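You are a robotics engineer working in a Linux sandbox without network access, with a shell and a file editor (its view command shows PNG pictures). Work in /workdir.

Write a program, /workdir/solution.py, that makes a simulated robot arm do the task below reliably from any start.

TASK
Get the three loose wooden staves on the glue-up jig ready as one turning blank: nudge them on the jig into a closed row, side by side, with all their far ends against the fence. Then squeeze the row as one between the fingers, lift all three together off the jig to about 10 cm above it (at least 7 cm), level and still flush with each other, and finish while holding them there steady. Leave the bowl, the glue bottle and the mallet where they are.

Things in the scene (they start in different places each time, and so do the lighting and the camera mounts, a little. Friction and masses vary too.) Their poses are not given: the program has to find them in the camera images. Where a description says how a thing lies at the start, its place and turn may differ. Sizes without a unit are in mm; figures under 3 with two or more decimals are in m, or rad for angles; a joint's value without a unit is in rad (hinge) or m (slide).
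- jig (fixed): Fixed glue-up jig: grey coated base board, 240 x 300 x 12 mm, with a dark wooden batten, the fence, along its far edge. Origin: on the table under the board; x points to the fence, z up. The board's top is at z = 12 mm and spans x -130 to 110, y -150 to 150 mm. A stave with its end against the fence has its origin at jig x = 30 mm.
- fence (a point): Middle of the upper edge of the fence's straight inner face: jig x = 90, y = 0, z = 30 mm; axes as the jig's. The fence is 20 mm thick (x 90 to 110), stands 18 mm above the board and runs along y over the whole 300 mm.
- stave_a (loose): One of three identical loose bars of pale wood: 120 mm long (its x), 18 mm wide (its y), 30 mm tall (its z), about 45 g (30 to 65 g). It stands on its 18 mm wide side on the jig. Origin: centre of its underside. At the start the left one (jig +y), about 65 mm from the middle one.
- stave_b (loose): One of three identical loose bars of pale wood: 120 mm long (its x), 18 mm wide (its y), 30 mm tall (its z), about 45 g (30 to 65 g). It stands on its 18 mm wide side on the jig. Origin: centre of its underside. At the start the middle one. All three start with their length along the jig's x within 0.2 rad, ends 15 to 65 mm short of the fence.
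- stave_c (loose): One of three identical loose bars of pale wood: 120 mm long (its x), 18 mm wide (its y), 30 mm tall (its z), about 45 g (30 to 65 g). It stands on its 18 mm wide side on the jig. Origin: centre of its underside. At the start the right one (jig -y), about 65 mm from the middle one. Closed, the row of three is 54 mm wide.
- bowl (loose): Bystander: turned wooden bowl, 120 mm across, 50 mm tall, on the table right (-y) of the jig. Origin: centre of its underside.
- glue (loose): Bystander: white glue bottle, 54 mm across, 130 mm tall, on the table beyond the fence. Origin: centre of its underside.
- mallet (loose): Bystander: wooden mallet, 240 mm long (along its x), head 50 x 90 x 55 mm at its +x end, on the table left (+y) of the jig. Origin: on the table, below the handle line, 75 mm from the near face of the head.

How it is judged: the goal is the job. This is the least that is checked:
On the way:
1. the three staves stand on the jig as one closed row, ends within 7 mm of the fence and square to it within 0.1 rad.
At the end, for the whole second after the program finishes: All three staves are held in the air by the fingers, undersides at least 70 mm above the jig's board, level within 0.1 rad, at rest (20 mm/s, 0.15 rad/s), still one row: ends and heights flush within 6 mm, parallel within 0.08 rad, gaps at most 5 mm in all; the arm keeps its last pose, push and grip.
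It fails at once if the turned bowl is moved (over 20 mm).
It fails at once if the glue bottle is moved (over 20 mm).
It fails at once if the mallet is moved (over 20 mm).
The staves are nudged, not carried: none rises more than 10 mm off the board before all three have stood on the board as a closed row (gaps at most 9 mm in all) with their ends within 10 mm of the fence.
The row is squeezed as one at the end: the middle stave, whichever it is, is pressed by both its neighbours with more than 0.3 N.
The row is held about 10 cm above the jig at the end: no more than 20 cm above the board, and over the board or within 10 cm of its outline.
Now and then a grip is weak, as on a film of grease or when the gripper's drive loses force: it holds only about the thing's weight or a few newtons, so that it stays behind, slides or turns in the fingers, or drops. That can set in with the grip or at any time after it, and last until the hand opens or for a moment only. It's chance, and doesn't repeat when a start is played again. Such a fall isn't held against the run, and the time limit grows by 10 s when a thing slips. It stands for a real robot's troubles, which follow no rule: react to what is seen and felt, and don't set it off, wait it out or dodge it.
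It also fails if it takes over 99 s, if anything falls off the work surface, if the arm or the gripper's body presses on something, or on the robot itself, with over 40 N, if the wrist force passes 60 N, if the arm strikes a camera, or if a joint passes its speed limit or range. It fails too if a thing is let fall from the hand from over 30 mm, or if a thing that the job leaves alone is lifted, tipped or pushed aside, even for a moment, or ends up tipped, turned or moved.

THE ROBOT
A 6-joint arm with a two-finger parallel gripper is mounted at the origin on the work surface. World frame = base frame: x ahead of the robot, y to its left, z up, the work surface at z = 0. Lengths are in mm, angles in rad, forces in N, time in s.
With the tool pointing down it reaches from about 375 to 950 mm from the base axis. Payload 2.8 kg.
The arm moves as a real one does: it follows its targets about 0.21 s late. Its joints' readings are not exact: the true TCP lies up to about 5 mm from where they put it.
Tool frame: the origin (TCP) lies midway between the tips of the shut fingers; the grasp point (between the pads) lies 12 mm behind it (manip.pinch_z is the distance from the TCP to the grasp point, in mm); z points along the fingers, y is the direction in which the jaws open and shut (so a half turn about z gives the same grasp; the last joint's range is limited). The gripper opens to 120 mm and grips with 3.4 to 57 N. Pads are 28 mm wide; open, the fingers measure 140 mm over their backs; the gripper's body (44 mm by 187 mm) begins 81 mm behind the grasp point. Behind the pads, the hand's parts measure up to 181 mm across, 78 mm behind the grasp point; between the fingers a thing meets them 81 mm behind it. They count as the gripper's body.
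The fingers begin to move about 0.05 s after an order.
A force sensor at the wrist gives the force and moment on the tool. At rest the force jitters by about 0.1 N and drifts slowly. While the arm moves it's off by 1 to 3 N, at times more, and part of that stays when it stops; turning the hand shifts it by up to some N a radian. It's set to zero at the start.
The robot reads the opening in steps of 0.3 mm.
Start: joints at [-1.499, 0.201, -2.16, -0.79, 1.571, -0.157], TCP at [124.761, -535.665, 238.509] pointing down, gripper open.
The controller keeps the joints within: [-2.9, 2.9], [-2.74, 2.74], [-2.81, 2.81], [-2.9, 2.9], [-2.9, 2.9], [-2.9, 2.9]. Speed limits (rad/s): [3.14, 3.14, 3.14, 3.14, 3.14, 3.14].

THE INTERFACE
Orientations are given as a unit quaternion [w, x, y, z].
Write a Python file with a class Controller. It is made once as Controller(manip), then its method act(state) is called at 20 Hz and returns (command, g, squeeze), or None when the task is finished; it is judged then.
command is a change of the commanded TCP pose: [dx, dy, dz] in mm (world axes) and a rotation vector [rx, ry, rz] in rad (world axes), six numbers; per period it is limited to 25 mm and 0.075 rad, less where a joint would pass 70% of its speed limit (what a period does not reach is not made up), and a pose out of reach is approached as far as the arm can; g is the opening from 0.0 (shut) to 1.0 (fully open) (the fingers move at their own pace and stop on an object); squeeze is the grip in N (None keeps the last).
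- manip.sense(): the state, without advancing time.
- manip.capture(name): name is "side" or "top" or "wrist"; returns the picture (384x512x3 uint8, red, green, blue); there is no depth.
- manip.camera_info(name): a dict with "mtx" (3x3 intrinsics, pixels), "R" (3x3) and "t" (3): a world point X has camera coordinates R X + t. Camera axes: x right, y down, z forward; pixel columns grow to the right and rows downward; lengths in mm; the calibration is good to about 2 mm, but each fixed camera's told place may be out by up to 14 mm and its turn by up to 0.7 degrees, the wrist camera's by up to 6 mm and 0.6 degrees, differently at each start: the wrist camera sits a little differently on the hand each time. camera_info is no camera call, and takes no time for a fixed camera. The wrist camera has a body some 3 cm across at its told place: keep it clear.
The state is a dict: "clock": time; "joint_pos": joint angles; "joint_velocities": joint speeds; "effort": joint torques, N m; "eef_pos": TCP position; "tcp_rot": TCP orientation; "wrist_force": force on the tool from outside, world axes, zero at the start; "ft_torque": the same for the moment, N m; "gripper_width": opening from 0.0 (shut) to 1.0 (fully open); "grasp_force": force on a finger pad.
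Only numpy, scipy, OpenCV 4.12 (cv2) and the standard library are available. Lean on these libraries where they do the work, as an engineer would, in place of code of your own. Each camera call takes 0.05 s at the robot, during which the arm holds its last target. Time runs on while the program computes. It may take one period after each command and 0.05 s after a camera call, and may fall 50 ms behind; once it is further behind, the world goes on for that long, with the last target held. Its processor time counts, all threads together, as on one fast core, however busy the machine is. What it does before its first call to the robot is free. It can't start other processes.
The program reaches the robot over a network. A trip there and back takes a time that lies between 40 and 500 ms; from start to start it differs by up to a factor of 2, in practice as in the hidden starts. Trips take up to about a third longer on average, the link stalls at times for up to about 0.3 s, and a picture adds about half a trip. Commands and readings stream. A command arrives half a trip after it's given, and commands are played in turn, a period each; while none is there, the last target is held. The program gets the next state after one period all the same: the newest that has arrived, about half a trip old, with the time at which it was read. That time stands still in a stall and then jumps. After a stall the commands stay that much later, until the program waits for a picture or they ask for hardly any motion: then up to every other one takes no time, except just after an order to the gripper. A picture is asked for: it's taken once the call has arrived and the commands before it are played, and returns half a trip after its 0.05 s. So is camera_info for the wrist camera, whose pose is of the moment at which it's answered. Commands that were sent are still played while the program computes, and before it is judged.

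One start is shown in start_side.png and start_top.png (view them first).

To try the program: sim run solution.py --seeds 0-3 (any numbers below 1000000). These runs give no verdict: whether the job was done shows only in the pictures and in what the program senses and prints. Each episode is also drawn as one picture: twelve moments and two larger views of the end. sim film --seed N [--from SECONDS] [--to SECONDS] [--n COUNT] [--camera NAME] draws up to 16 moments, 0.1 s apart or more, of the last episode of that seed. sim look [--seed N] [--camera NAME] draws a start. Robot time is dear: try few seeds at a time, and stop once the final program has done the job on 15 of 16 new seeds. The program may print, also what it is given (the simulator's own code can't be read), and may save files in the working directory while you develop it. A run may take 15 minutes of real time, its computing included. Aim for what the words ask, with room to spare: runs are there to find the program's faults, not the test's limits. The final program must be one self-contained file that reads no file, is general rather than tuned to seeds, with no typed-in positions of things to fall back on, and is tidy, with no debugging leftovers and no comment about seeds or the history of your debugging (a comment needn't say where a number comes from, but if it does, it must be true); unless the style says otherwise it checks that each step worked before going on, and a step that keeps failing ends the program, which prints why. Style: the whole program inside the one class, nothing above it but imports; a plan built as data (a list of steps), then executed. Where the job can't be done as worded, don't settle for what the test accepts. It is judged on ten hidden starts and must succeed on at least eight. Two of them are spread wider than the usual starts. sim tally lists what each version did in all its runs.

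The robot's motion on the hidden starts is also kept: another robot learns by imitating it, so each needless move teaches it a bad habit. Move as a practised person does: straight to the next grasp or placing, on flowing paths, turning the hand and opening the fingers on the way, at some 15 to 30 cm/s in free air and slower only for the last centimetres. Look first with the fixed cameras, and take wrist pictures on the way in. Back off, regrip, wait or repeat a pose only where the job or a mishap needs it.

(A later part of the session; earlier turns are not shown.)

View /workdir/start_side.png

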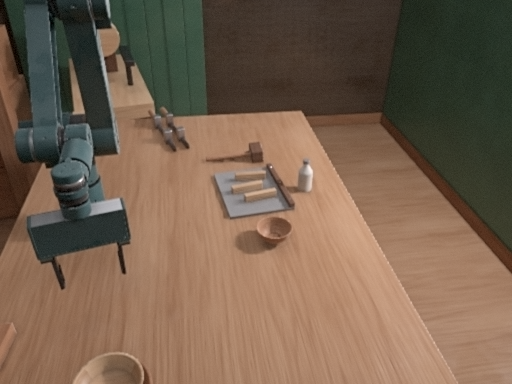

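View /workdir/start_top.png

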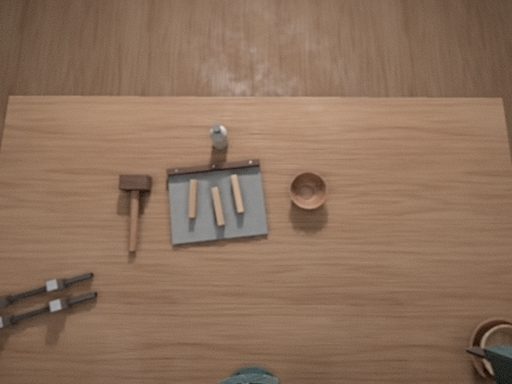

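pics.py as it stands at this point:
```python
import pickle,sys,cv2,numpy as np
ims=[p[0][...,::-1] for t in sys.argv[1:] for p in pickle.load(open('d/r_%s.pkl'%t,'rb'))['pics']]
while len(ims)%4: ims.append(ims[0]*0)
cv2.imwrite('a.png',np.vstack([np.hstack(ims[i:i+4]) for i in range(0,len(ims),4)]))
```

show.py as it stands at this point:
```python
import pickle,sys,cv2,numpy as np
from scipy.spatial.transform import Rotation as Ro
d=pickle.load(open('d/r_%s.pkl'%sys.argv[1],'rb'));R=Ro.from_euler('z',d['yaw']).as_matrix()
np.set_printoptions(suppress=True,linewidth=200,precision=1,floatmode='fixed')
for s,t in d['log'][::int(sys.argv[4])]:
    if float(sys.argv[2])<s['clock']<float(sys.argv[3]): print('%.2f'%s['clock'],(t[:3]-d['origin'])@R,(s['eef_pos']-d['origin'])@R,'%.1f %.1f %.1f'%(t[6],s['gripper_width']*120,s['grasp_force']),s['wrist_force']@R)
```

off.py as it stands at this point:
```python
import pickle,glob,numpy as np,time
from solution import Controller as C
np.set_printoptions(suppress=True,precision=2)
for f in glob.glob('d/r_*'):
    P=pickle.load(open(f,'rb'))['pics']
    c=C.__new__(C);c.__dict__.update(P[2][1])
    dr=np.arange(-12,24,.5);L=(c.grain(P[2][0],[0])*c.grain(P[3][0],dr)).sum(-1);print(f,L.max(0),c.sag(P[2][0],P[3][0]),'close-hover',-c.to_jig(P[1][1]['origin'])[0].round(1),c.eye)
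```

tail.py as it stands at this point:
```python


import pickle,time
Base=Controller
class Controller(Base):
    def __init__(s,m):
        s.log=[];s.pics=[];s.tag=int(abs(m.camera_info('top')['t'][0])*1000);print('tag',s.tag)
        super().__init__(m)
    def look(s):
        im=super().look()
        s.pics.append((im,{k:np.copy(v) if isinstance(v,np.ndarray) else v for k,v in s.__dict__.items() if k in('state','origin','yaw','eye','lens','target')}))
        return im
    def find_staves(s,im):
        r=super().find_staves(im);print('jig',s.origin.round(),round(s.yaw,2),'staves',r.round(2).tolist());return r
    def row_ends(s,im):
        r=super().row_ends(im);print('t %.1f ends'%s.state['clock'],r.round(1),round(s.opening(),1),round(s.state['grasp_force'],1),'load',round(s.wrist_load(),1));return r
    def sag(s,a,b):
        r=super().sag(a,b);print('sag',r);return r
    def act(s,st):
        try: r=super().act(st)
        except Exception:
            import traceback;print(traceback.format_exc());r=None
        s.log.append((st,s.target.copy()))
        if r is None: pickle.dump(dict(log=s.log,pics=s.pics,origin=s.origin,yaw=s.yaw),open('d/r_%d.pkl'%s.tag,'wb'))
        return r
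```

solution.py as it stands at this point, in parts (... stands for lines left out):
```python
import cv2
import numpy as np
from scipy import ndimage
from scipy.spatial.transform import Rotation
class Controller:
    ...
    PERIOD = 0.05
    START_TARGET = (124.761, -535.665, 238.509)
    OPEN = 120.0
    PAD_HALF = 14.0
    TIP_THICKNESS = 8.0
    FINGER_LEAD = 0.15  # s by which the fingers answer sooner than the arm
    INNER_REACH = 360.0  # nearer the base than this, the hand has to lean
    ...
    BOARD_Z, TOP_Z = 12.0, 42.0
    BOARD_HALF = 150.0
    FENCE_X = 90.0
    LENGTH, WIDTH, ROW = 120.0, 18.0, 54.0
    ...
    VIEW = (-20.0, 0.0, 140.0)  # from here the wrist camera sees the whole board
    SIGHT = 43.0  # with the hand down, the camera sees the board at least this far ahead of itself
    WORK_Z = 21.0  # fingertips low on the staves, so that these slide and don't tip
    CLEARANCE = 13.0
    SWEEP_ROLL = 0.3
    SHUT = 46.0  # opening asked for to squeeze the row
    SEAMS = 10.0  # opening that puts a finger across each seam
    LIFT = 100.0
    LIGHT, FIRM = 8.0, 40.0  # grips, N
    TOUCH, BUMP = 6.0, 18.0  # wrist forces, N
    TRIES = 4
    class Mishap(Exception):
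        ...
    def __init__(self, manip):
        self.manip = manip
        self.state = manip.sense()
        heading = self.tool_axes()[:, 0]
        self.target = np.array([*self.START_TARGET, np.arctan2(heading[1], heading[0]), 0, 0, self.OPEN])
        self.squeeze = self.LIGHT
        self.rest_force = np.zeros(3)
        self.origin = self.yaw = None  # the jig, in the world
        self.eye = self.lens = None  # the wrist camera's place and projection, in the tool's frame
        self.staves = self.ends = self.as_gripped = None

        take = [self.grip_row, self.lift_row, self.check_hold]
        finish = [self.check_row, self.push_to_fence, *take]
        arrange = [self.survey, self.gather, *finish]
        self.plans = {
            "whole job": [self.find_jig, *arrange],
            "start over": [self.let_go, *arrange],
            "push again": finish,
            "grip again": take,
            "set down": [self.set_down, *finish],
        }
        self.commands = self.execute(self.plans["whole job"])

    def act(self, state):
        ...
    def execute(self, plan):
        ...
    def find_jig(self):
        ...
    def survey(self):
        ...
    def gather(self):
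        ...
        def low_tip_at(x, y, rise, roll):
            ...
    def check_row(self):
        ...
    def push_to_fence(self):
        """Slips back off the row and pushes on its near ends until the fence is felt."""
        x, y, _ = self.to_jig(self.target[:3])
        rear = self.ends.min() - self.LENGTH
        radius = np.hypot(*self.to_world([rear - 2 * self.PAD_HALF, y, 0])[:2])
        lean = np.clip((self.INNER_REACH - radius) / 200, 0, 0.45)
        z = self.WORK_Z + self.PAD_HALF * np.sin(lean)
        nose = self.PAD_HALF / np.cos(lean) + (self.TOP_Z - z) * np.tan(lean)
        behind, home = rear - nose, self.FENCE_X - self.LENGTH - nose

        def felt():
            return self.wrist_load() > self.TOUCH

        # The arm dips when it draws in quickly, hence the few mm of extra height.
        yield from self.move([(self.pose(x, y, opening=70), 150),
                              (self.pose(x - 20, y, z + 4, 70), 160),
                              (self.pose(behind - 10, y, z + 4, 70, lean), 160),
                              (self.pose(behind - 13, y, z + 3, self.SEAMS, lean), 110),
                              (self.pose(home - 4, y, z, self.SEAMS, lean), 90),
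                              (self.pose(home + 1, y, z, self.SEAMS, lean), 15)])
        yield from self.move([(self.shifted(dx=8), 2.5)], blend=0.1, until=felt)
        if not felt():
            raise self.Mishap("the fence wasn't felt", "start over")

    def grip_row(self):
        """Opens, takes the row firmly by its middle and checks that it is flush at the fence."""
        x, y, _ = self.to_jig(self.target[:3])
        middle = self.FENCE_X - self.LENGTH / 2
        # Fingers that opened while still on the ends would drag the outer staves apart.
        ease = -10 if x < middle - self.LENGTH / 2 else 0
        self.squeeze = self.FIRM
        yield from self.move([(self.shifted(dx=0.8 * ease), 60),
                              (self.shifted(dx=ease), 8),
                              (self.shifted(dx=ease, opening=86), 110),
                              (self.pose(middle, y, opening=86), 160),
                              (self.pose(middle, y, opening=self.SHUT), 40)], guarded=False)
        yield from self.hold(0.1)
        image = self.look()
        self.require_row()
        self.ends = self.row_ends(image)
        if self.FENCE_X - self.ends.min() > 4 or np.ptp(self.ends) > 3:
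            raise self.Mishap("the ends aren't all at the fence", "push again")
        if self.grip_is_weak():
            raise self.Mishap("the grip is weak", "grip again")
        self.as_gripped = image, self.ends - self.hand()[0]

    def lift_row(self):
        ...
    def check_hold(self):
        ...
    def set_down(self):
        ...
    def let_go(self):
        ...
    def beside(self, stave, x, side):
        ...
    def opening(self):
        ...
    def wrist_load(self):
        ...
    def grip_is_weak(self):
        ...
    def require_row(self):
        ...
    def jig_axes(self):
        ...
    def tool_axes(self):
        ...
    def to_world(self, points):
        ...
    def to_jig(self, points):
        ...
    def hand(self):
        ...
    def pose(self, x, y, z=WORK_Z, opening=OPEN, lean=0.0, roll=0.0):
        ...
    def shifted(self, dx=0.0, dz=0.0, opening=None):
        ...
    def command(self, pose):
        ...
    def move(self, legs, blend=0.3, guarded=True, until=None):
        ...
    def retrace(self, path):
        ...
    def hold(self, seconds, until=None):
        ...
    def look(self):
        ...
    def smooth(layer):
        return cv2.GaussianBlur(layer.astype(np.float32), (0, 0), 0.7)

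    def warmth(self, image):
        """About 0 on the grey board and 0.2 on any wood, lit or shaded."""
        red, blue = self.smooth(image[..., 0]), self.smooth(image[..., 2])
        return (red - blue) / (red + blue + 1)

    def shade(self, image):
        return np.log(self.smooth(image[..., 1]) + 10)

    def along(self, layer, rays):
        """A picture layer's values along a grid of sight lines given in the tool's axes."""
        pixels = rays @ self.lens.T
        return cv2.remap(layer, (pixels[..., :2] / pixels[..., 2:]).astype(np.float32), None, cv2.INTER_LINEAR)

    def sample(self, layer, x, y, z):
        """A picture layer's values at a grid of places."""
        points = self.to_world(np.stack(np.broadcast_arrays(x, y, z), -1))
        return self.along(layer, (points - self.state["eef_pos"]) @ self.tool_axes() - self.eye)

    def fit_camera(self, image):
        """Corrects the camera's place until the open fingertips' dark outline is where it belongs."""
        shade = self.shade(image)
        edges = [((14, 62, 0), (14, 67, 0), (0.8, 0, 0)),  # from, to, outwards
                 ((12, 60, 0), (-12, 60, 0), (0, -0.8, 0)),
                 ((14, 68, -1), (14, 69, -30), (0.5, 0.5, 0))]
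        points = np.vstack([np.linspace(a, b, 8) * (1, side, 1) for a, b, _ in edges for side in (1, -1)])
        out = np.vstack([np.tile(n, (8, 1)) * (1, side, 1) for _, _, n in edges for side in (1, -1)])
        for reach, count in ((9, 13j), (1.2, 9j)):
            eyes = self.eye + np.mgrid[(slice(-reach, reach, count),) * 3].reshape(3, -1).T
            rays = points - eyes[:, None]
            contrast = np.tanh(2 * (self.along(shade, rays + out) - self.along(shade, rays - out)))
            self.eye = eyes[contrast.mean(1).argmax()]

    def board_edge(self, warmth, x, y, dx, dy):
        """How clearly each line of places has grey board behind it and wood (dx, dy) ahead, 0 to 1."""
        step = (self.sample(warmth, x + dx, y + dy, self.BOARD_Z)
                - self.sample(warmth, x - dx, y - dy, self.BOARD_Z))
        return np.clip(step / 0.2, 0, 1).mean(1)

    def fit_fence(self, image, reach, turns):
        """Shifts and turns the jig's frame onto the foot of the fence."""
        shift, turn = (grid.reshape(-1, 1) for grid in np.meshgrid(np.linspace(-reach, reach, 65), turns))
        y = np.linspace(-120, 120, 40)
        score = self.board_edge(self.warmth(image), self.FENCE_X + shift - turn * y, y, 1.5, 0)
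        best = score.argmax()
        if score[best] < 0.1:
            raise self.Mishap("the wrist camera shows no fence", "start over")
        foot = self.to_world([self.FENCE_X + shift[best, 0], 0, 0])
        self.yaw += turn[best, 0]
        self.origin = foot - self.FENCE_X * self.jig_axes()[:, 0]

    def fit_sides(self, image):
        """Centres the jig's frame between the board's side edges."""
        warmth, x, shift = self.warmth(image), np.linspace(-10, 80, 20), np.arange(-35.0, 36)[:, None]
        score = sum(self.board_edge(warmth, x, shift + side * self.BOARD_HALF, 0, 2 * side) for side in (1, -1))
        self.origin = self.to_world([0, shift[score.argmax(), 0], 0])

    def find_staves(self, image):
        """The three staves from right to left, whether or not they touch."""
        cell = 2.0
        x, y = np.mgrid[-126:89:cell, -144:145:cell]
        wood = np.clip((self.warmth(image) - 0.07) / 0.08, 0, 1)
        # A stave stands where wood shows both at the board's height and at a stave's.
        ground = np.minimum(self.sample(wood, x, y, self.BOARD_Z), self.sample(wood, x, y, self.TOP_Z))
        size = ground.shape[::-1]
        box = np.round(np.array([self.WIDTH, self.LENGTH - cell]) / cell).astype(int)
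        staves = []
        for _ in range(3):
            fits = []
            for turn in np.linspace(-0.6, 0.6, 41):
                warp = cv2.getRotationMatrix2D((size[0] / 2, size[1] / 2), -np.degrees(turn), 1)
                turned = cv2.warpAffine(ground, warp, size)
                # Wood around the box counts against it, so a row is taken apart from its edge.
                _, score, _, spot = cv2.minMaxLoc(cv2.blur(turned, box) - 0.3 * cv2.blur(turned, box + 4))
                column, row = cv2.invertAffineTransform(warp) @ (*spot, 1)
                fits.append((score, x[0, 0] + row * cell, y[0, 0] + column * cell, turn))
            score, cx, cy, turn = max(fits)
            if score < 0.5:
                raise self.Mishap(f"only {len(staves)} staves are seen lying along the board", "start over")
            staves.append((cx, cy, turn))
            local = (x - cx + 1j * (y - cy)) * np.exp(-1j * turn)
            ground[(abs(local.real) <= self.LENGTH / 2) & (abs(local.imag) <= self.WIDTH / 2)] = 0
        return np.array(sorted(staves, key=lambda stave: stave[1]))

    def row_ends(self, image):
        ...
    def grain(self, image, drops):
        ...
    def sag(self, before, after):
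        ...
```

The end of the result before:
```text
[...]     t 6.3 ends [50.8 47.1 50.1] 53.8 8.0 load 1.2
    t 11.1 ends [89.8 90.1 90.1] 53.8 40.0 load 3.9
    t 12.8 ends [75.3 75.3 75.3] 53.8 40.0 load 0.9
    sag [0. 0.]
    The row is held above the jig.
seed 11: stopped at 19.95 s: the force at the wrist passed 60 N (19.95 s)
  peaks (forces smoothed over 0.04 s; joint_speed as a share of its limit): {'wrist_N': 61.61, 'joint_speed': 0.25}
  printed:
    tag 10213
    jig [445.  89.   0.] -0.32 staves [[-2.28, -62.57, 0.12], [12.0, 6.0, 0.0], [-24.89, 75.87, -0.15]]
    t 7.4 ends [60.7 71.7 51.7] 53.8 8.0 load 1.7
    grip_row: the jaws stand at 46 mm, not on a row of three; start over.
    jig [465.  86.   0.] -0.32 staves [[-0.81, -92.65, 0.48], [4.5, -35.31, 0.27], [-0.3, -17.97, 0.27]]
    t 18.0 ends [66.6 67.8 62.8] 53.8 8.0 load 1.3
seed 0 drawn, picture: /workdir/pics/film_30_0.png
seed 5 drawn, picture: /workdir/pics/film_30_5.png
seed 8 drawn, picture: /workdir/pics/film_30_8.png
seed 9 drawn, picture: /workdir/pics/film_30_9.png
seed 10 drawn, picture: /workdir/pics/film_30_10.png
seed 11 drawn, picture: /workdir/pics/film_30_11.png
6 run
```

```bash
cd /workdir; sim film --seed 11 --from 7.6 --to 13 --n 16 --camera wrist; ls d/r_10213*; ls -t pics | head -2
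```

View /workdir/pics/film_30_11.png

```text
picture: /workdir/pics/part_0_11.png
part_0_11.png
film_30_11.png
ls: cannot access 'd/r_10213*': No such file or directory
```

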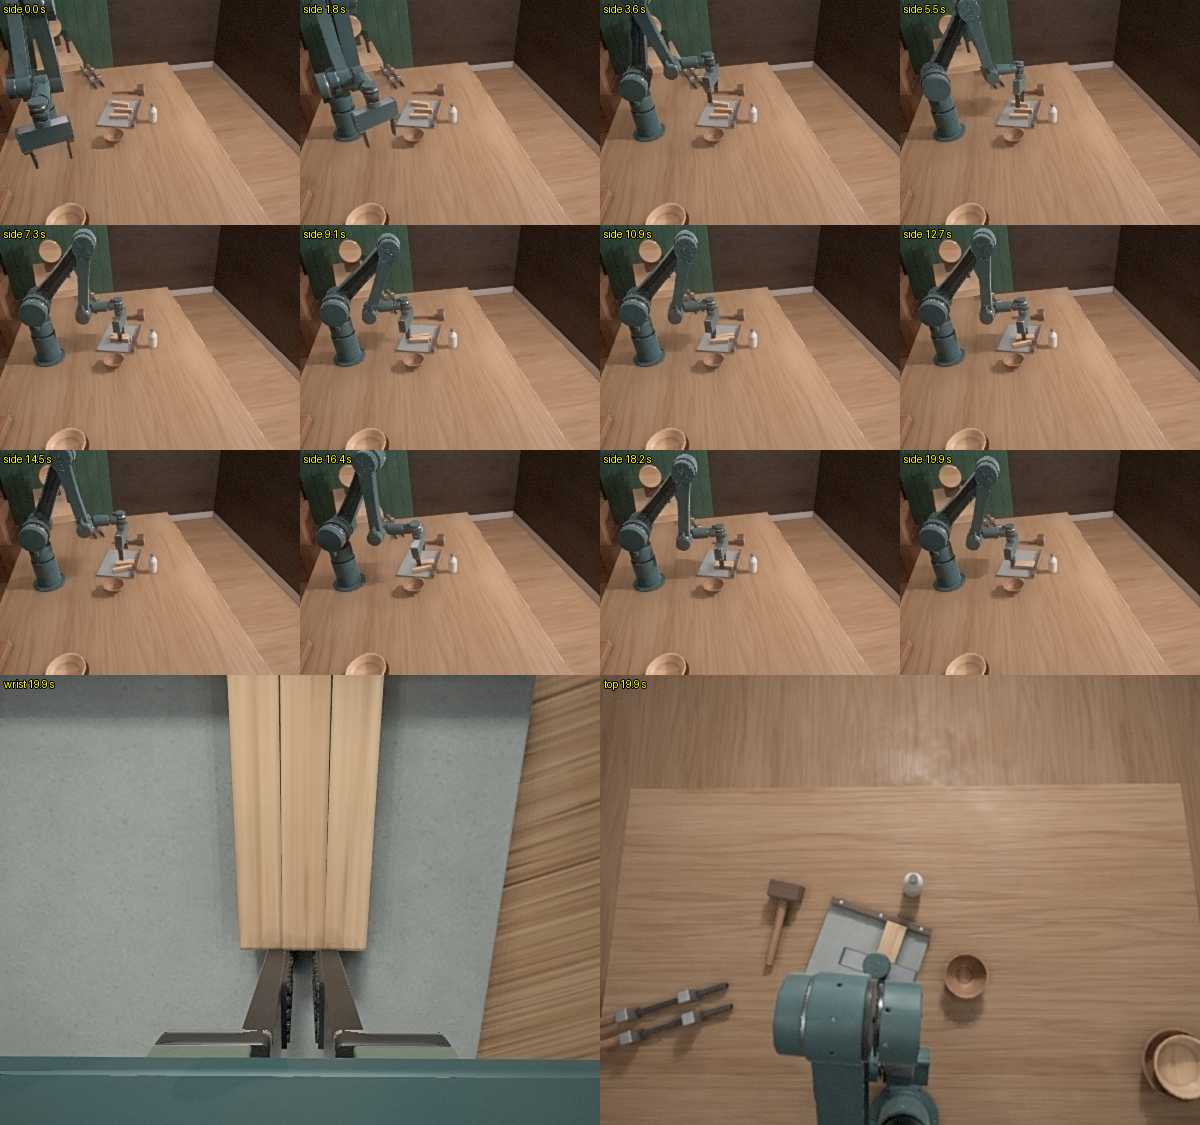

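View /workdir/pics/part_0_11.png

```bash
cd /workdir; python3 - <<'E'
t=open('tail.py').read()
t=t.replace("        return im\n","        pickle.dump(dict(log=s.log,pics=s.pics,origin=s.origin,yaw=s.yaw),open('d/r_%d.pkl'%s.tag,'wb'))\n        return im\n")
open('tail.py','w').write(t)
E
cat solution.py tail.py > dev.py; sim run dev.py --seeds 11; python3 pics.py 10213;python3 show.py 10213 7 13 2
```

View /workdir/a.png

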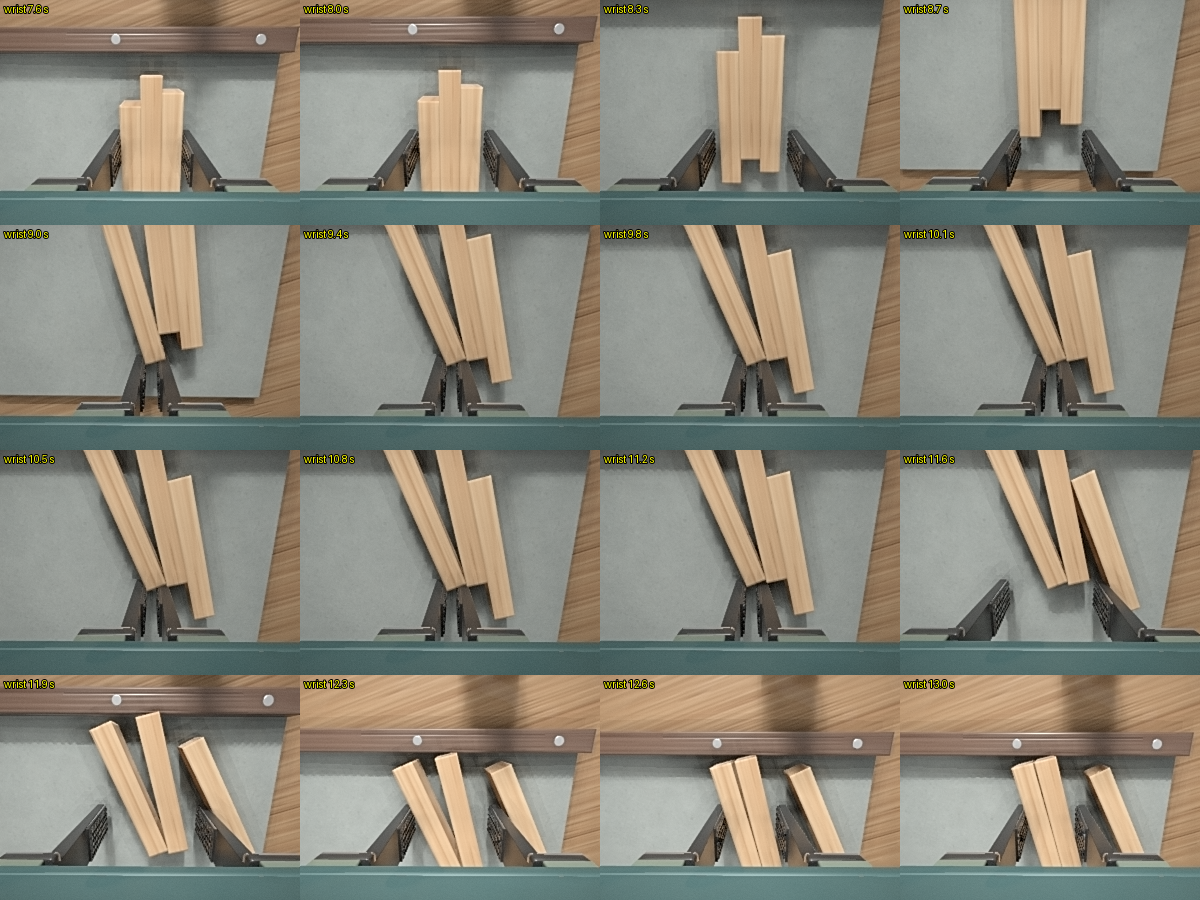

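```text
seed 11: stopped at 20.00 s: the force at the wrist passed 60 N (20.0 s, 0.05 s of it while the program computed)
  peaks (forces smoothed over 0.04 s; joint_speed as a share of its limit): {'wrist_N': 60.19, 'joint_speed': 0.25}
  printed:
    tag 10213
    jig [445.  89.   0.] -0.32 staves [[-2.28, -62.57, 0.12], [12.0, 6.0, 0.0], [-24.89, 75.87, -0.15]]
    t 7.4 ends [60.7 71.7 51.7] 53.8 8.0 load 1.7
    grip_row: the jaws stand at 46 mm, not on a row of three; start over.
    jig [465.  86.   0.] -0.32 staves [[-0.81, -92.65, 0.48], [4.5, -35.31, 0.27], [-0.3, -17.97, 0.27]]
    t 18.0 ends [66.1 67.8 62.8] 53.8 8.0 load 1.3
seed 11 drawn, picture: /workdir/pics/film_31_11.png
1 run
7.42 [-14.5 -28.4  21.0] [-14.1 -28.3  21.3] 46.0 53.8 8.0 [0.6 0.4 2.3]
7.51 [-17.1 -28.4  21.6] [-14.0 -28.3  21.3] 46.0 53.8 8.0 [0.6 0.4 2.8]
7.62 [-26.4 -28.4  23.2] [-14.1 -28.4  21.3] 46.0 53.8 8.0 [0.6 0.2 3.2]
7.72 [-41.2 -28.4  24.7] [-14.1 -28.3  21.3] 70.0 53.8 8.0 [0.7 0.4 3.4]
7.83 [-57.2 -28.4  25.1] [-14.2 -28.4  21.3] 70.0 53.8 8.0 [2.1 0.7 2.5]
7.92 [-73.2 -28.4  25.1] [-16.8 -29.0  21.3] 70.0 53.8 8.0 [ 0.9  0.4 -0.3]
7.99 [-89.1 -28.4  25.1] [-20.7 -30.1  21.7] 70.0 60.0 0.0 [1.2 0.8 0.4]
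8.10 [-103.4  -28.4   25.1] [-31.4 -30.2  23.6] 70.0 68.8 0.0 [0.9 0.6 0.2]
8.22 [-111.7  -28.4   24.9] [-49.0 -30.0  24.5] 70.0 69.9 0.0 [1.3 0.4 1.0]
8.32 [-114.1  -28.4   24.5] [-64.3 -29.8  24.7] 69.0 69.9 0.0 [ 1.7 -0.1 -0.3]
8.43 [-113.1  -28.4   24.1] [-79.9 -29.7  24.8] 47.0 69.9 0.0 [-0.3  0.5  0.6]
8.53 [-107.7  -28.4   23.6] [-94.1 -29.6  24.6] 25.0 69.9 0.0 [ 0.8 -0.2 -1.0]
8.62 [-99.2 -28.4  23.1] [-104.4  -29.6   24.4] 10.0 69.5 0.0 [0.0 0.1 0.7]
8.71 [-90.2 -28.4  22.5] [-109.2  -29.6   24.3] 10.0 59.3 0.0 [-0.1  0.3  0.1]
8.82 [-81.2 -28.4  21.9] [-111.3  -29.1   24.0] 10.0 34.8 0.0 [0.6 0.5 0.2]
8.90 [-73.1 -28.4  21.4] [-111.2  -29.1   24.2] 10.0 19.1 0.0 [0.9 0.4 0.6]
9.02 [-68.0 -28.4  21.2] [-108.5  -28.3   21.8] 10.0 10.9 0.1 [ 0.2 -0.4 -0.1]
9.12 [-65.8 -28.4  21.1] [-99.9 -27.7  21.7] 10.0 10.2 0.1 [ 0.6 -0.9  0.2]
9.22 [-64.4 -28.4  21.1] [-90.8 -27.6  21.6] 10.0 9.9 0.1 [ 1.4 -0.3  1.2]
9.33 [-63.5 -28.4  21.1] [-81.1 -27.6  21.1] 10.0 9.9 0.2 [0.4 1.5 0.1]
9.43 [-63.2 -28.4  21.1] [-74.4 -27.8  21.0] 10.0 9.9 0.1 [0.4 0.8 0.2]
9.52 [-63.1 -28.4  21.1] [-70.0 -28.0  21.0] 10.0 9.9 0.1 [ 1.1  0.7 -0.5]
9.63 [-62.9 -28.4  21.1] [-66.7 -28.2  21.0] 10.0 9.9 0.1 [0.5 0.9 0.0]
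9.72 [-62.7 -28.4  21.1] [-65.3 -28.3  21.0] 10.0 9.9 0.1 [0.7 0.7 0.1]
9.83 [-62.4 -28.4  21.1] [-64.1 -28.3  21.0] 10.0 9.9 0.2 [0.5 0.5 0.5]
9.90 [-62.2 -28.4  21.1] [-64.0 -28.3  20.9] 10.0 9.9 0.5 [-0.5  0.5  0.8]
9.98 [-61.9 -28.4  21.1] [-63.9 -28.3  21.0] 10.0 9.9 0.9 [-1.2  0.6  1.6]
10.12 [-61.7 -28.4  21.1] [-63.8 -28.3  20.9] 10.0 9.9 1.8 [-3.1  0.5  2.8]
10.22 [-61.4 -28.4  21.1] [-63.7 -28.3  20.9] 10.0 9.9 2.5 [-4.2  0.1  3.7]
10.32 [-62.0 -28.4  21.1] [-63.6 -28.3  20.8] 10.0 9.9 3.1 [-5.3  0.1  4.6]
10.43 [-64.8 -28.4  21.1] [-63.6 -28.3  20.8] 10.0 9.9 3.5 [-6.2  0.1  5.2]
10.53 [-68.4 -28.4  21.1] [-63.6 -28.3  20.8] 10.0 9.9 3.9 [-6.9  0.3  5.9]
10.60 [-70.3 -28.4  21.1] [-63.5 -28.3  20.8] 10.0 9.9 4.2 [-7.4  0.0  6.4]
10.72 [-71.0 -28.4  21.1] [-63.5 -28.3  20.7] 10.0 9.9 4.2 [-7.5  0.1  6.5]
10.81 [-71.4 -28.4  21.1] [-63.5 -28.3  20.7] 10.0 9.9 4.2 [-7.6 -0.1  6.4]
10.92 [-71.4 -28.4  21.1] [-63.5 -28.4  21.1] 13.7 9.9 3.0 [-5.0  0.1 -0.4]
10.99 [-70.6 -28.4  21.1] [-63.5 -28.5  22.5] 35.7 9.9 2.0 [-2.7  0.6  0.5]
11.12 [-64.7 -28.4  21.1] [-63.9 -28.9  23.3] 57.7 9.9 0.0 [1.1 0.2 0.2]
11.22 [-51.9 -28.4  21.1] [-67.1 -28.9  22.4] 79.7 11.2 0.0 [0.6 0.1 0.4]
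11.33 [-36.0 -28.4  21.1] [-69.1 -28.7  21.8] 86.0 24.9 0.0 [1.0 0.7 0.3]
11.43 [-20.0 -28.4  21.0] [-69.6 -28.5  21.5] 86.0 44.0 0.0 [0.7 0.4 0.0]
11.53 [ -4.6 -28.4  21.0] [-70.0 -28.6  20.9] 86.0 65.8 0.0 [-0.3  0.2  0.6]
11.62 [  6.2 -28.4  21.0] [-65.8 -27.8  18.3] 86.0 82.1 0.0 [-0.5  1.0 -0.6]
11.72 [  9.8 -28.4  21.0] [-51.4 -27.0  18.4] 86.0 85.5 0.0 [ 1.4  1.0 -0.1]
11.81 [ 10.0 -28.4  21.0] [-39.3 -26.8  18.3] 81.0 85.9 0.0 [2.1 0.5 0.7]
11.93 [ 10.0 -28.4  21.0] [-21.6 -26.7  18.2] 73.0 85.9 0.0 [-0.4  0.7 -0.3]
12.02 [ 10.0 -28.4  21.0] [ -9.4 -26.6  18.2] 65.0 85.9 0.0 [1.7 1.3 1.0]
12.12 [ 10.0 -28.4  21.0] [  0.3 -27.0  18.6] 57.0 83.8 0.0 [1.8 1.3 1.3]
12.22 [ 10.0 -28.4  21.0] [  5.2 -27.5  19.5] 49.0 76.7 0.0 [1.2 0.1 0.4]
12.31 [ 10.0 -28.4  21.0] [  7.1 -27.9  19.9] 46.0 70.5 0.0 [1.2 0.1 0.1]
12.43 [ 10.0 -28.4  21.0] [  8.5 -28.1  20.4] 46.0 61.0 0.0 [1.0 0.6 0.4]
12.88 [  9.4 -28.4  21.1] [  9.9 -28.5  20.9] 46.0 46.0 0.0 [ 0.7  0.6 -0.1]
12.98 [  8.1 -28.4  23.4] [  9.9 -28.5  21.0] 46.0 46.0 0.0 [ 0.7  0.6 -0.1]
```

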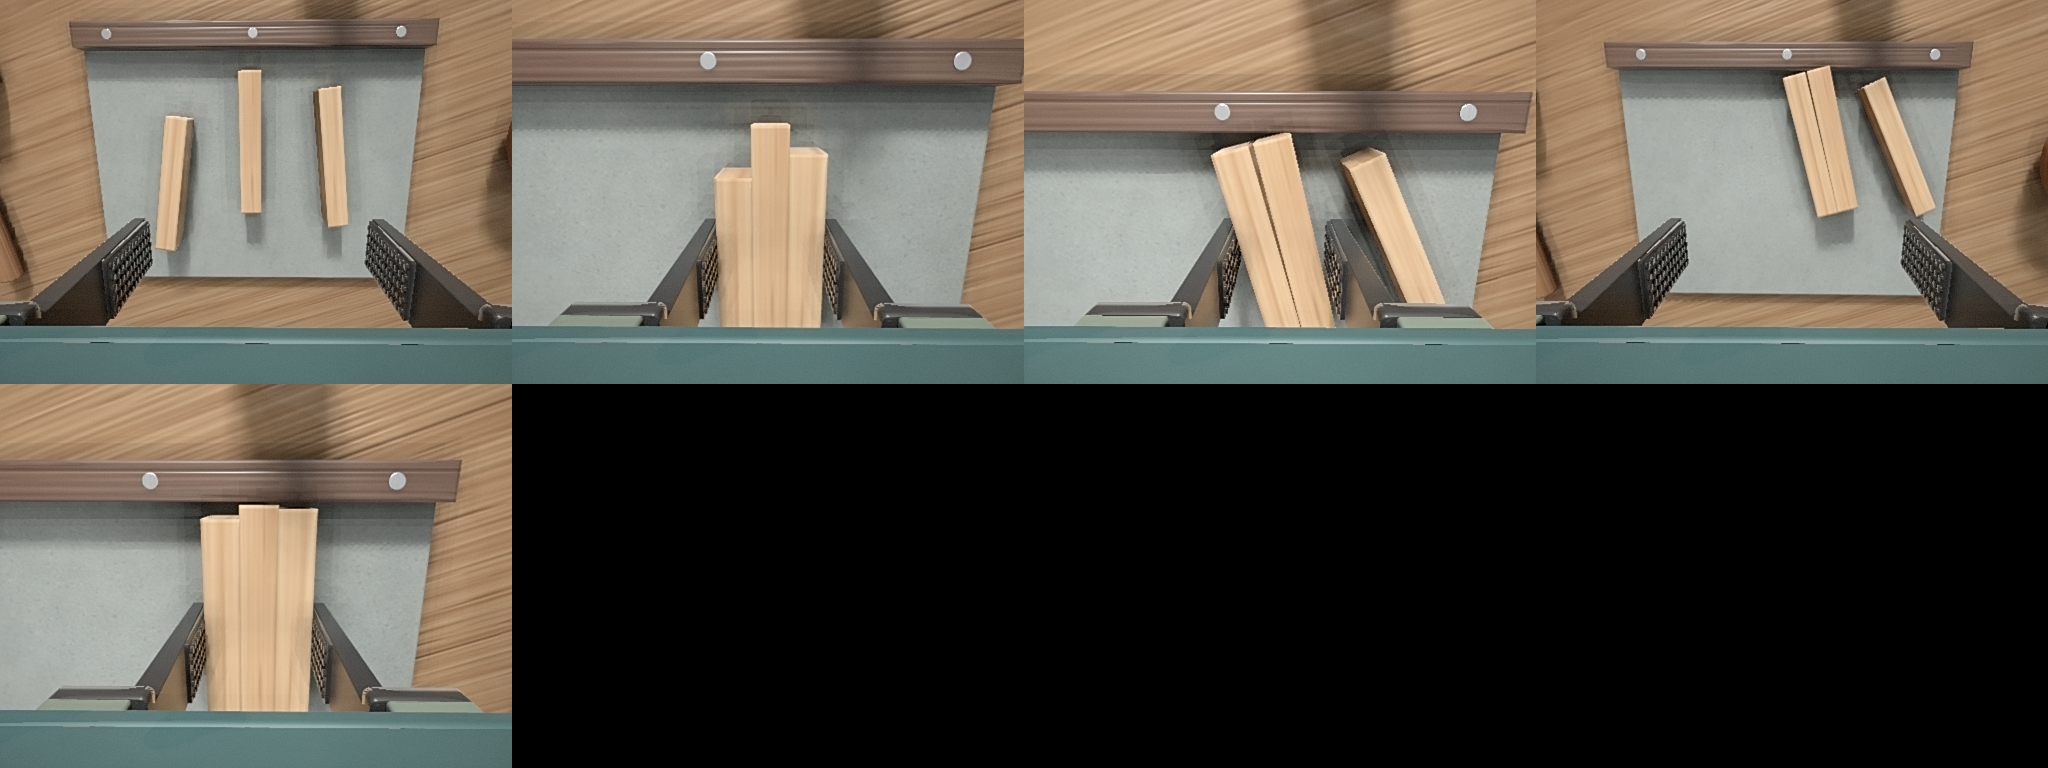

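```bash
cd /workdir; cat > ed.py <<'E'
class Ed:
    def __init__(s): s.s=open('solution.py').read()
    def __call__(s,a,b):
        assert s.s.count(a)==1,a
        s.s=s.s.replace(a,b); open('solution.py','w').write(s.s)
rep=Ed()
E
python3 - <<'E'
from ed import rep
rep('''        rear = self.ends.min() - self.LENGTH
''','''        # Where the camera looks onto an end face, the edge it found may be the lower one.
        parallax = 0.22 * max(x + self.eye[0] - self.ends.min(), 0)
        rear = self.ends.min() - parallax - self.LENGTH
''')
rep('''        # The arm dips when it draws in quickly, hence the few mm of extra height.
        yield from self.move([(self.pose(x, y, opening=70), 150),
                              (self.pose(x - 20, y, z + 4, 70), 160),
                              (self.pose(behind - 10, y, z + 4, 70, lean), 160),
                              (self.pose(behind - 13,''','''        yield self.command(self.shifted(opening=70))
        # The arm dips when it draws in quickly, hence the few mm of extra height.
        yield from self.move([(self.pose(x - 20, y, z + 4, 70), 160),
                              (self.pose(behind - 13, y, z + 4, 70, lean), 160),
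                              (self.pose(behind - 15,''')
rep('''            raise self.Mishap("the fence wasn't felt", "start over")
''','''            raise self.Mishap("the fence wasn't felt", "start over")
        # Fingers that opened while still on the ends would drag the outer staves apart.
        yield from self.move([(self.shifted(dx=-9), 70)], blend=0.1, guarded=False)

    def check_flanks(self):
        """Checks that the row has stayed together, leaving the fingers a free way along it."""
        wood = self.wood(self.look())
        x, y = self.FENCE_X - self.LENGTH + np.arange(4.0, 70, 2), self.hand()[1]
        row = self.sample(wood, x, y + np.arange(-20.0, 21, 2)[:, None], self.TOP_Z)
        lanes = np.clip(y + np.r_[-54:-38, 39:55], 5 - self.BOARD_HALF, self.BOARD_HALF - 5)[:, None]
        if row.mean() < 0.8 or self.footprint(wood, x, lanes).mean() > 0.1:
            raise self.Mishap("the row came apart", "start over")
''')
rep("self.push_to_fence, *take]","self.push_to_fence, self.check_flanks, *take]")
a=rep.s.index('        x, y, _ = self.to_jig(self.target[:3])\n        middle');b=rep.s.index('                              (self.pose(middle, y, opening=86)')
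rep(rep.s[a:b],'''        middle, y = self.FENCE_X - self.LENGTH / 2, self.to_jig(self.target[:3])[1]
        self.squeeze = self.FIRM
        yield from self.move([(self.shifted(opening=86), 110),
''')
rep("(self.pose(middle, y, opening=86), 160)","(self.pose(middle, y, self.WORK_Z + 1, 86), 160)") if 0 else None
rep('''    def shade(''','''    def wood(self, image):
        """1 on wood and 0 on the board, going by colour."""
        return np.clip((self.warmth(image) - 0.04) / 0.12, 0, 1)

    def shade(''')
rep('''    def fit_camera(''','''    def footprint(self, wood, x, y):
        """1 where a stave stands: there wood shows both at the board's height and at a stave's."""
        both = np.minimum(self.sample(wood, x, y, self.BOARD_Z), self.sample(wood, x, y, self.TOP_Z))
        return np.clip(2 * both - 0.7, 0, 1)

    def fit_camera(''')
a=rep.s.index('        wood = np.clip((self.warmth(image) - 0.07)');b=rep.s.index('        size = ground.shape')
rep(rep.s[a:b],'''        ground = self.footprint(self.wood(image), x, y)
''')
a=rep.s.index('    def board_edge');b=rep.s.index('    def fit_fence')
rep(rep.s[a:b],'''    def rise(self, layer, x, y, dx, dy):
        """The layer's mean rise across each line of places on the board, from -(dx, dy) to +(dx, dy)."""
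        return (self.sample(layer, x + dx, y + dy, self.BOARD_Z)
                - self.sample(layer, x - dx, y - dy, self.BOARD_Z)).mean(1)

''')
rep('''        score = self.board_edge(self.warmth(image), self.FENCE_X + shift - turn * y, y, 1.5, 0)
''','''        dark_wood = self.wood(image) - 0.5 * self.shade(image)
        score = sum(self.rise(dark_wood, self.FENCE_X + shift - turn * y, y, dx, 0) for dx in (1, 3)) / 2
''')
rep("y = np.linspace(-120, 120, 40)","y = np.clip(self.hand()[1], -35, 35) + np.linspace(-110, 110, 40)")
rep("score[best] < 0.1:","score[best] < 0.25:")
rep("warmth, x, shift = self.warmth(image),","wood, x, shift = self.wood(image),")
rep("self.board_edge(warmth, x, shift","self.rise(wood, x, shift")
rep('''        pixels = rays @ self.lens.T
        return cv2.remap(layer, (pixels[..., :2] / pixels[..., 2:]).astype(np.float32), None, cv2.INTER_LINEAR)''','''        spots = rays @ self.lens.T
        pixels = (spots[..., :2] / spots[..., 2:]).astype(np.float32)
        return cv2.remap(layer, pixels, None, cv2.INTER_LINEAR, borderMode=cv2.BORDER_REPLICATE)''')
E
cat > off.py <<'E'
import pickle,glob,numpy as np,time
from solution import Controller as C
np.set_printoptions(suppress=True,precision=2)
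for f in sorted(glob.glob('d/r_*')):
    P=pickle.load(open(f,'rb'))['pics'];out=[]
    for k,(im,st) in enumerate(P):
        c=C.__new__(C);c.__dict__.update(st)
        if c.opening()>110: c.fit_camera(im);c.fit_fence(im,32,np.linspace(-.08,.08,33));n='H'
        elif 2<c.state['grasp_force']<11:
            n='c'
            try:c.fit_fence(im,6,[0.])
            except Exception as e: out.append('NONE');continue
        else: continue
        y=np.clip(c.hand()[1],-35,35)+np.linspace(-110,110,40);sh=np.arange(-40,41.)[:,None]
        L=c.wood(im)-.5*c.shade(im);sc=sum(c.rise(L,90+sh+0*y,y,dx,0) for dx in(1,3))/2
        foot=c.to_world([90,0,0]);c.__dict__.update(P[2][1])
        out.append('%s %.1f sc %.2f/%.2f'%(n,c.to_jig(foot)[0]-90,sc.max(),sc[abs(sh[:,0])>5].max()))
    print(f,' | '.join(out))
E
python3 off.py
```

```text
d/r_10213.pkl H -0.2 sc 0.74/0.24 | c 0.4 sc 0.81/0.27 | H -3.0 sc 0.46/0.26 | c 15.5 sc 0.55/0.55
d/r_11598.pkl H 0.2 sc 0.80/0.10 | c -0.4 sc 0.77/0.14
d/r_20311.pkl H -1.0 sc 1.07/0.10 | c -1.1 sc 0.99/0.13
d/r_29372.pkl H 0.7 sc 0.84/0.17 | c -1.1 sc 0.81/0.15 | c -0.2 sc 0.87/0.11 | c -0.2 sc 0.85/0.11 | c -0.2 sc 0.86/0.11
d/r_31212.pkl H 1.3 sc 0.69/0.15 | c 0.6 sc 0.82/0.16
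d/r_3526.pkl H 3.4 sc 1.19/0.08 | c -1.9 sc 1.01/0.09
d/r_4141.pkl H -0.2 sc 0.75/0.17 | c 0.4 sc 0.73/0.13 | c -0.0 sc 0.77/0.11 | c -0.2 sc 0.76/0.11 | c -0.2 sc 0.76/0.12
d/r_4434.pkl H 1.8 sc 1.06/0.16 | c 0.0 sc 1.07/0.14
d/r_55755.pkl H 2.2 sc 0.87/0.12 | c -0.7 sc 1.18/0.12
d/r_56956.pkl H -0.9 sc 1.02/0.09 | c -1.1 sc 0.99/0.11
d/r_59046.pkl H 1.7 sc 0.58/0.23 | c 0.2 sc 0.65/0.25
d/r_65050.pkl H 2.1 sc 0.79/0.10 | c -0.2 sc 0.90/0.12
```

```bash
cd /workdir; python3 - <<'E'
from ed import rep
rep('''        foot = self.to_world([self.FENCE_X + shift[best, 0], 0, 0])
''','''        # Darkness tells the fence from the table, but its shadow blurs the foot: colour settles the place.
        near = self.FENCE_X + shift[best] + np.linspace(-3, 3, 31)[:, None]
        x = near[self.rise(self.warmth(image), near - turn[best] * y, y, 1.5, 0).argmax(), 0]
        foot = self.to_world([x, 0, 0])
''')
rep("reach=6,","reach=9,")
E
sed -i 's/im,6,/im,9,/' off.py; python3 off.py; cat solution.py tail.py > dev.py; sim run dev.py --seeds 11-16
```

```text
d/r_10213.pkl H 0.9 sc 0.76/0.26 | c -0.1 sc 0.75/0.33 | H -3.0 sc 0.46/0.26 | c 16.1 sc 0.58/0.58
d/r_11598.pkl H 0.4 sc 0.78/0.10 | c 0.0 sc 0.74/0.15
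d/r_20311.pkl H -0.4 sc 1.10/0.10 | c -0.7 sc 0.98/0.13
d/r_29372.pkl H 1.1 sc 0.84/0.18 | c -0.0 sc 0.81/0.16 | c -0.2 sc 0.86/0.11 | c -0.2 sc 0.85/0.11 | c -0.2 sc 0.86/0.11
d/r_31212.pkl H 1.3 sc 0.69/0.15 | c -0.1 sc 0.77/0.18
d/r_3526.pkl H 4.0 sc 1.18/0.08 | c -0.5 sc 1.00/0.09
d/r_4141.pkl H 0.6 sc 0.73/0.17 | c 0.1 sc 0.73/0.13 | c -0.2 sc 0.76/0.11 | c -0.2 sc 0.76/0.11 | c -0.2 sc 0.76/0.12
d/r_4434.pkl H 2.4 sc 1.06/0.16 | c 0.0 sc 1.07/0.14
d/r_55755.pkl H 3.0 sc 0.88/0.12 | c -0.5 sc 1.17/0.12
d/r_56956.pkl H -0.3 sc 0.99/0.09 | c -0.4 sc 0.98/0.11
d/r_59046.pkl H 1.9 sc 0.59/0.23 | c 0.0 sc 0.65/0.26
d/r_65050.pkl H 2.5 sc 0.77/0.10 | c 0.0 sc 0.88/0.12
seed 11: ran (16.46 s, 0.07 s of it while the program computed)
  peaks (forces smoothed over 0.04 s; joint_speed as a share of its limit): {'wrist_N': 10.91, 'joint_speed': 0.25}
  printed:
    tag 10213
    jig [445.  89.   0.] -0.32 staves [[-2.28, -62.57, 0.12], [12.0, 6.0, 0.0], [-24.89, 75.87, -0.15]]
    t 7.4 ends [60.3 71.8 52. ] 53.8 8.0 load 1.8
    t 13.3 ends [90.7 91.  90.7] 53.8 40.0 load 1.9
    t 15.1 ends [76.8 77.6 77.3] 53.8 40.0 load 1.4
    sag [0. 0.]
    The row is held above the jig.
seed 12: ran (15.02 s, 0.06 s of it while the program computed)
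  peaks (forces smoothed over 0.04 s; joint_speed as a share of its limit): {'wrist_N': 12.24, 'joint_speed': 0.22}
  printed:
    tag 5184
    jig [622.  25.   0.] -0.22 staves [[-26.0, -64.0, 0.0], [8.0, 10.0, 0.0], [-16.79, 62.51, -0.15]]
    t 6.9 ends [46.5 68.3 45.3] 53.8 8.0 load 1.4
    t 12.0 ends [89.8 89.8 89.6] 53.8 40.0 load 8.5
    t 13.7 ends [75.3 75.6 75.1] 53.8 40.0 load 1.5
    sag [0. 0.]
    The row is held above the jig.
seed 13: ran (15.64 s, 0.07 s of it while the program computed)
  peaks (forces smoothed over 0.04 s; joint_speed as a share of its limit): {'wrist_N': 11.16, 'joint_speed': 0.23}
  printed:
    tag 21862
    jig [484. 132.   0.] -0.16 staves [[-27.89, -61.73, -0.03], [8.72, 13.29, 0.12], [-28.63, 75.86, -0.21]]
    t 7.2 ends [35.  69.  42.3] 53.8 8.0 load 1.6
    t 12.6 ends [89.6 89.6 89.4] 53.8 40.0 load 1.2
    t 14.3 ends [76.2 76.7 76. ] 53.8 40.0 load 1.6
    sag [0. 0.]
    The row is held above the jig.
seed 14: ran (15.32 s, 0.07 s of it while the program computed)
  peaks (forces smoothed over 0.04 s; joint_speed as a share of its limit): {'wrist_N': 8.97, 'joint_speed': 0.22}
  printed:
    tag 9198
    jig [554.  28.   0.] 0.26 staves [[-2.0, -56.0, 0.0], [-11.2, 4.85, -0.18], [-2.05, 69.08, 0.06]]
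    t 6.8 ends [54.  48.3 55.8] 53.8 8.0 load 1.6
    t 12.3 ends [90.  90.5 90.5] 53.8 40.0 load 6.1
    t 13.9 ends [75.2 76.  76. ] 53.8 40.0 load 1.4
    sag [0. 0.]
    The row is held above the jig.
seed 15: ran (15.26 s, 0.06 s of it while the program computed)
  peaks (forces smoothed over 0.04 s; joint_speed as a share of its limit): {'wrist_N': 13.72, 'joint_speed': 0.23}
  printed:
    tag 22039
    jig [480.  15.   0.] -0.31 staves [[-6.91, -59.02, 0.15], [-10.54, 5.16, 0.15], [-4.84, 53.3, -0.06]]
    t 6.3 ends [53.  48.3 53. ] 53.8 8.0 load 1.8
    t 12.3 ends [90.5 91.  90.8] 53.8 40.0 load 1.4
    t 13.9 ends [77.6 77.6 77.6] 53.8 40.0 load 1.0
    sag [0. 0.]
    The row is held above the jig.
seed 16: ran (16.31 s, 0.06 s of it while the program computed)
  peaks (forces smoothed over 0.04 s; joint_speed as a share of its limit): {'wrist_N': 14.59, 'joint_speed': 0.21}
  printed:
    tag 48309
    jig [615.  53.   0.] -0.09 staves [[-24.25, -54.01, 0.18], [-28.64, 11.38, 0.06], [-2.98, 60.22, 0.12]]
    t 7.0 ends [37.8 32.8 50. ] 53.8 8.0 load 1.2
    t 13.2 ends [91.4 92.2 91.7] 53.8 40.0 load 5.0
    t 14.9 ends [76.6 77.3 77.1] 53.8 40.0 load 1.1
    sag [0. 0.]
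    The row is held above the jig.
seed 11 drawn, picture: /workdir/pics/film_37_11.png
seed 12 drawn, picture: /workdir/pics/film_37_12.png
seed 13 drawn, picture: /workdir/pics/film_37_13.png
seed 14 drawn, picture: /workdir/pics/film_37_14.png
seed 15 drawn, picture: /workdir/pics/film_37_15.png
seed 16 drawn, picture: /workdir/pics/film_37_16.png
6 run
```

```bash
cd /workdir; cat > fault.py <<'E'

B2=Controller
class Controller(B2):
    n=0
    if MODE=='lean': INNER_REACH=420.0
    def act(s,st):
        r=super().act(st)
        if r is not None and MODE!='lean':
            z,k,w={'behind':(21.2,9,55),'slip':(45,2,53.9),'drop':(55,8,57),'high':(120,8,56)}[MODE]
            if s.as_gripped is not None and (s.n or s.target[2]>z) and s.n<k:
                s.n+=1; r=(r[0],w/120,3.4 if MODE=='slip' else r[2])
        return r
    def grip_is_weak(s):
        return super().grip_is_weak() if MODE in('drop','high') else False
E
for p in lean:11 behind:12 slip:14 drop:15 high:16; do m=${p%:*}; (cat solution.py tail.py; echo "MODE='$m'"; cat fault.py) > dev_$m.py; echo == $m; sim run dev_$m.py --seeds ${p#*:}; done
```

```text
== lean
seed 11: ran (17.08 s, 0.07 s of it while the program computed)
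  peaks (forces smoothed over 0.04 s; joint_speed as a share of its limit): {'wrist_N': 11.16, 'joint_speed': 0.29}
  printed:
    tag 10213
    jig [447.  95.   0.] -0.32 staves [[-3.3, -70.76, 0.12], [10.0, 0.0, 0.0], [-25.79, 69.94, -0.15]]
    t 7.6 ends [60.1 71.9 52.6] 53.8 8.0 load 2.0
    t 13.9 ends [90.8 91.1 90.8] 53.8 40.0 load 8.6
    t 15.7 ends [76.8 77.1 76.8] 53.8 40.0 load 1.4
    sag [0. 0.]
    The row is held above the jig.
seed 11 drawn, picture: /workdir/pics/film_38_11.png
1 run
== behind
seed 12: ran (27.64 s, 0.12 s of it while the program computed)
  peaks (forces smoothed over 0.04 s; joint_speed as a share of its limit): {'wrist_N': 12.46, 'joint_speed': 0.22}
  printed:
    tag 5184
    jig [622.  25.   0.] -0.22 staves [[-26.0, -64.0, 0.0], [8.0, 10.0, 0.0], [-16.79, 62.51, -0.15]]
    t 6.9 ends [46.5 68.3 45.3] 53.8 8.0 load 1.4
    t 12.0 ends [89.8 89.8 89.6] 53.8 40.0 load 8.5
    check_hold: the jaws stand at 46 mm, not on a row of three; start over.
    jig [619.  22.   0.] -0.23 staves [[32.0, 10.0, 0.0], [30.0, 28.0, 0.0], [86.0, 46.0, 0.0]]
    t 17.8 ends [92.9 92.9 79.9] 53.8 8.0 load 2.3
    t 24.7 ends [93.4 93.4 93.4] 53.8 40.0 load 8.0
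    t 26.3 ends [79.9 79.9 79.9] 53.8 40.0 load 1.2
    sag [0. 0.]
    The row is held above the jig.
seed 12 drawn, picture: /workdir/pics/film_39_12.png
1 run
== slip
seed 14: ran (15.25 s, 0.05 s of it while the program computed)
  peaks (forces smoothed over 0.04 s; joint_speed as a share of its limit): {'wrist_N': 9.47, 'joint_speed': 0.22}
  printed:
    tag 9198
    jig [554.  28.   0.] 0.26 staves [[-2.0, -56.0, 0.0], [-11.2, 4.85, -0.18], [-2.05, 69.08, 0.06]]
    t 6.8 ends [53.9 48.1 55.6] 53.8 8.0 load 1.6
    t 12.2 ends [89.8 90.3 90.5] 53.8 40.0 load 4.9
    t 13.9 ends [75.2 75.7 75.7] 53.8 40.0 load 1.2
    sag [0.  0.5]
    The row is held above the jig.
seed 14 drawn, picture: /workdir/pics/film_40_14.png
1 run
== drop
seed 15: ran (25.92 s, 0.17 s of it while the program computed)
  peaks (forces smoothed over 0.04 s; joint_speed as a share of its limit): {'wrist_N': 13.72, 'joint_speed': 0.23}
  printed:
    tag 22039
    jig [480.  15.   0.] -0.31 staves [[-6.91, -59.02, 0.15], [-10.54, 5.16, 0.15], [-4.84, 53.3, -0.06]]
    t 6.3 ends [53.  48.3 53. ] 53.8 8.0 load 1.8
    t 12.3 ends [90.5 91.  90.8] 53.8 40.0 load 1.4
    check_hold: the jaws stand at 57 mm, not on a row of three; start over.
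    jig [474.   7.   0.] -0.31 staves [[88.0, -22.0, 0.0], [86.0, -4.0, 0.0], [30.43, 14.55, -0.03]]
    t 17.3 ends [92.7 92.7 92.4] 53.8 8.0 load 1.7
    t 22.9 ends [91.8 92.  92. ] 53.8 40.0 load 2.7
    t 24.5 ends [78.6 78.6 78.6] 53.8 40.0 load 1.7
    sag [0. 0.]
    The row is held above the jig.
seed 15 drawn, picture: /workdir/pics/film_41_15.png
1 run
== high
seed 16: ran (32.89 s, 0.26 s of it while the program computed)
  peaks (forces smoothed over 0.04 s; joint_speed as a share of its limit): {'wrist_N': 15.17, 'joint_speed': 0.21}
  printed:
    tag 48309
    jig [615.  53.   0.] -0.09 staves [[-24.25, -54.01, 0.18], [-28.64, 11.38, 0.06], [-2.98, 60.22, 0.12]]
    t 7.0 ends [37.5 33.  50. ] 53.8 8.0 load 1.2
    t 13.2 ends [91.4 92.2 91.7] 53.8 40.0 load 5.0
    check_hold: the grip went weak; set down.
    check_row: the jaws stand at 46 mm, not on a row of three; start over.
    jig [611.  54.   0.] -0.11 staves [[30.23, -72.59, 0.03], [28.0, -24.0, 0.0], [28.17, 32.83, 0.06]]
    check_row: the jaws stand at 73 mm, not on a row of three; start over.
    jig [611.  54.   0.] -0.1 staves [[88.0, -26.0, 0.0], [86.0, -8.0, 0.0], [26.0, 10.0, 0.0]]
    check_row: the jaws stand at 78 mm, not on a row of three; start over.
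    jig [611.  53.   0.] -0.1 staves [[34.0, -34.0, 0.0], [32.0, -16.0, 0.0], [26.0, 2.0, 0.0]]
    Giving up at check_row: the jaws stand at 78 mm, not on a row of three.
seed 16 drawn, picture: /workdir/pics/film_42_16.png
1 run
```

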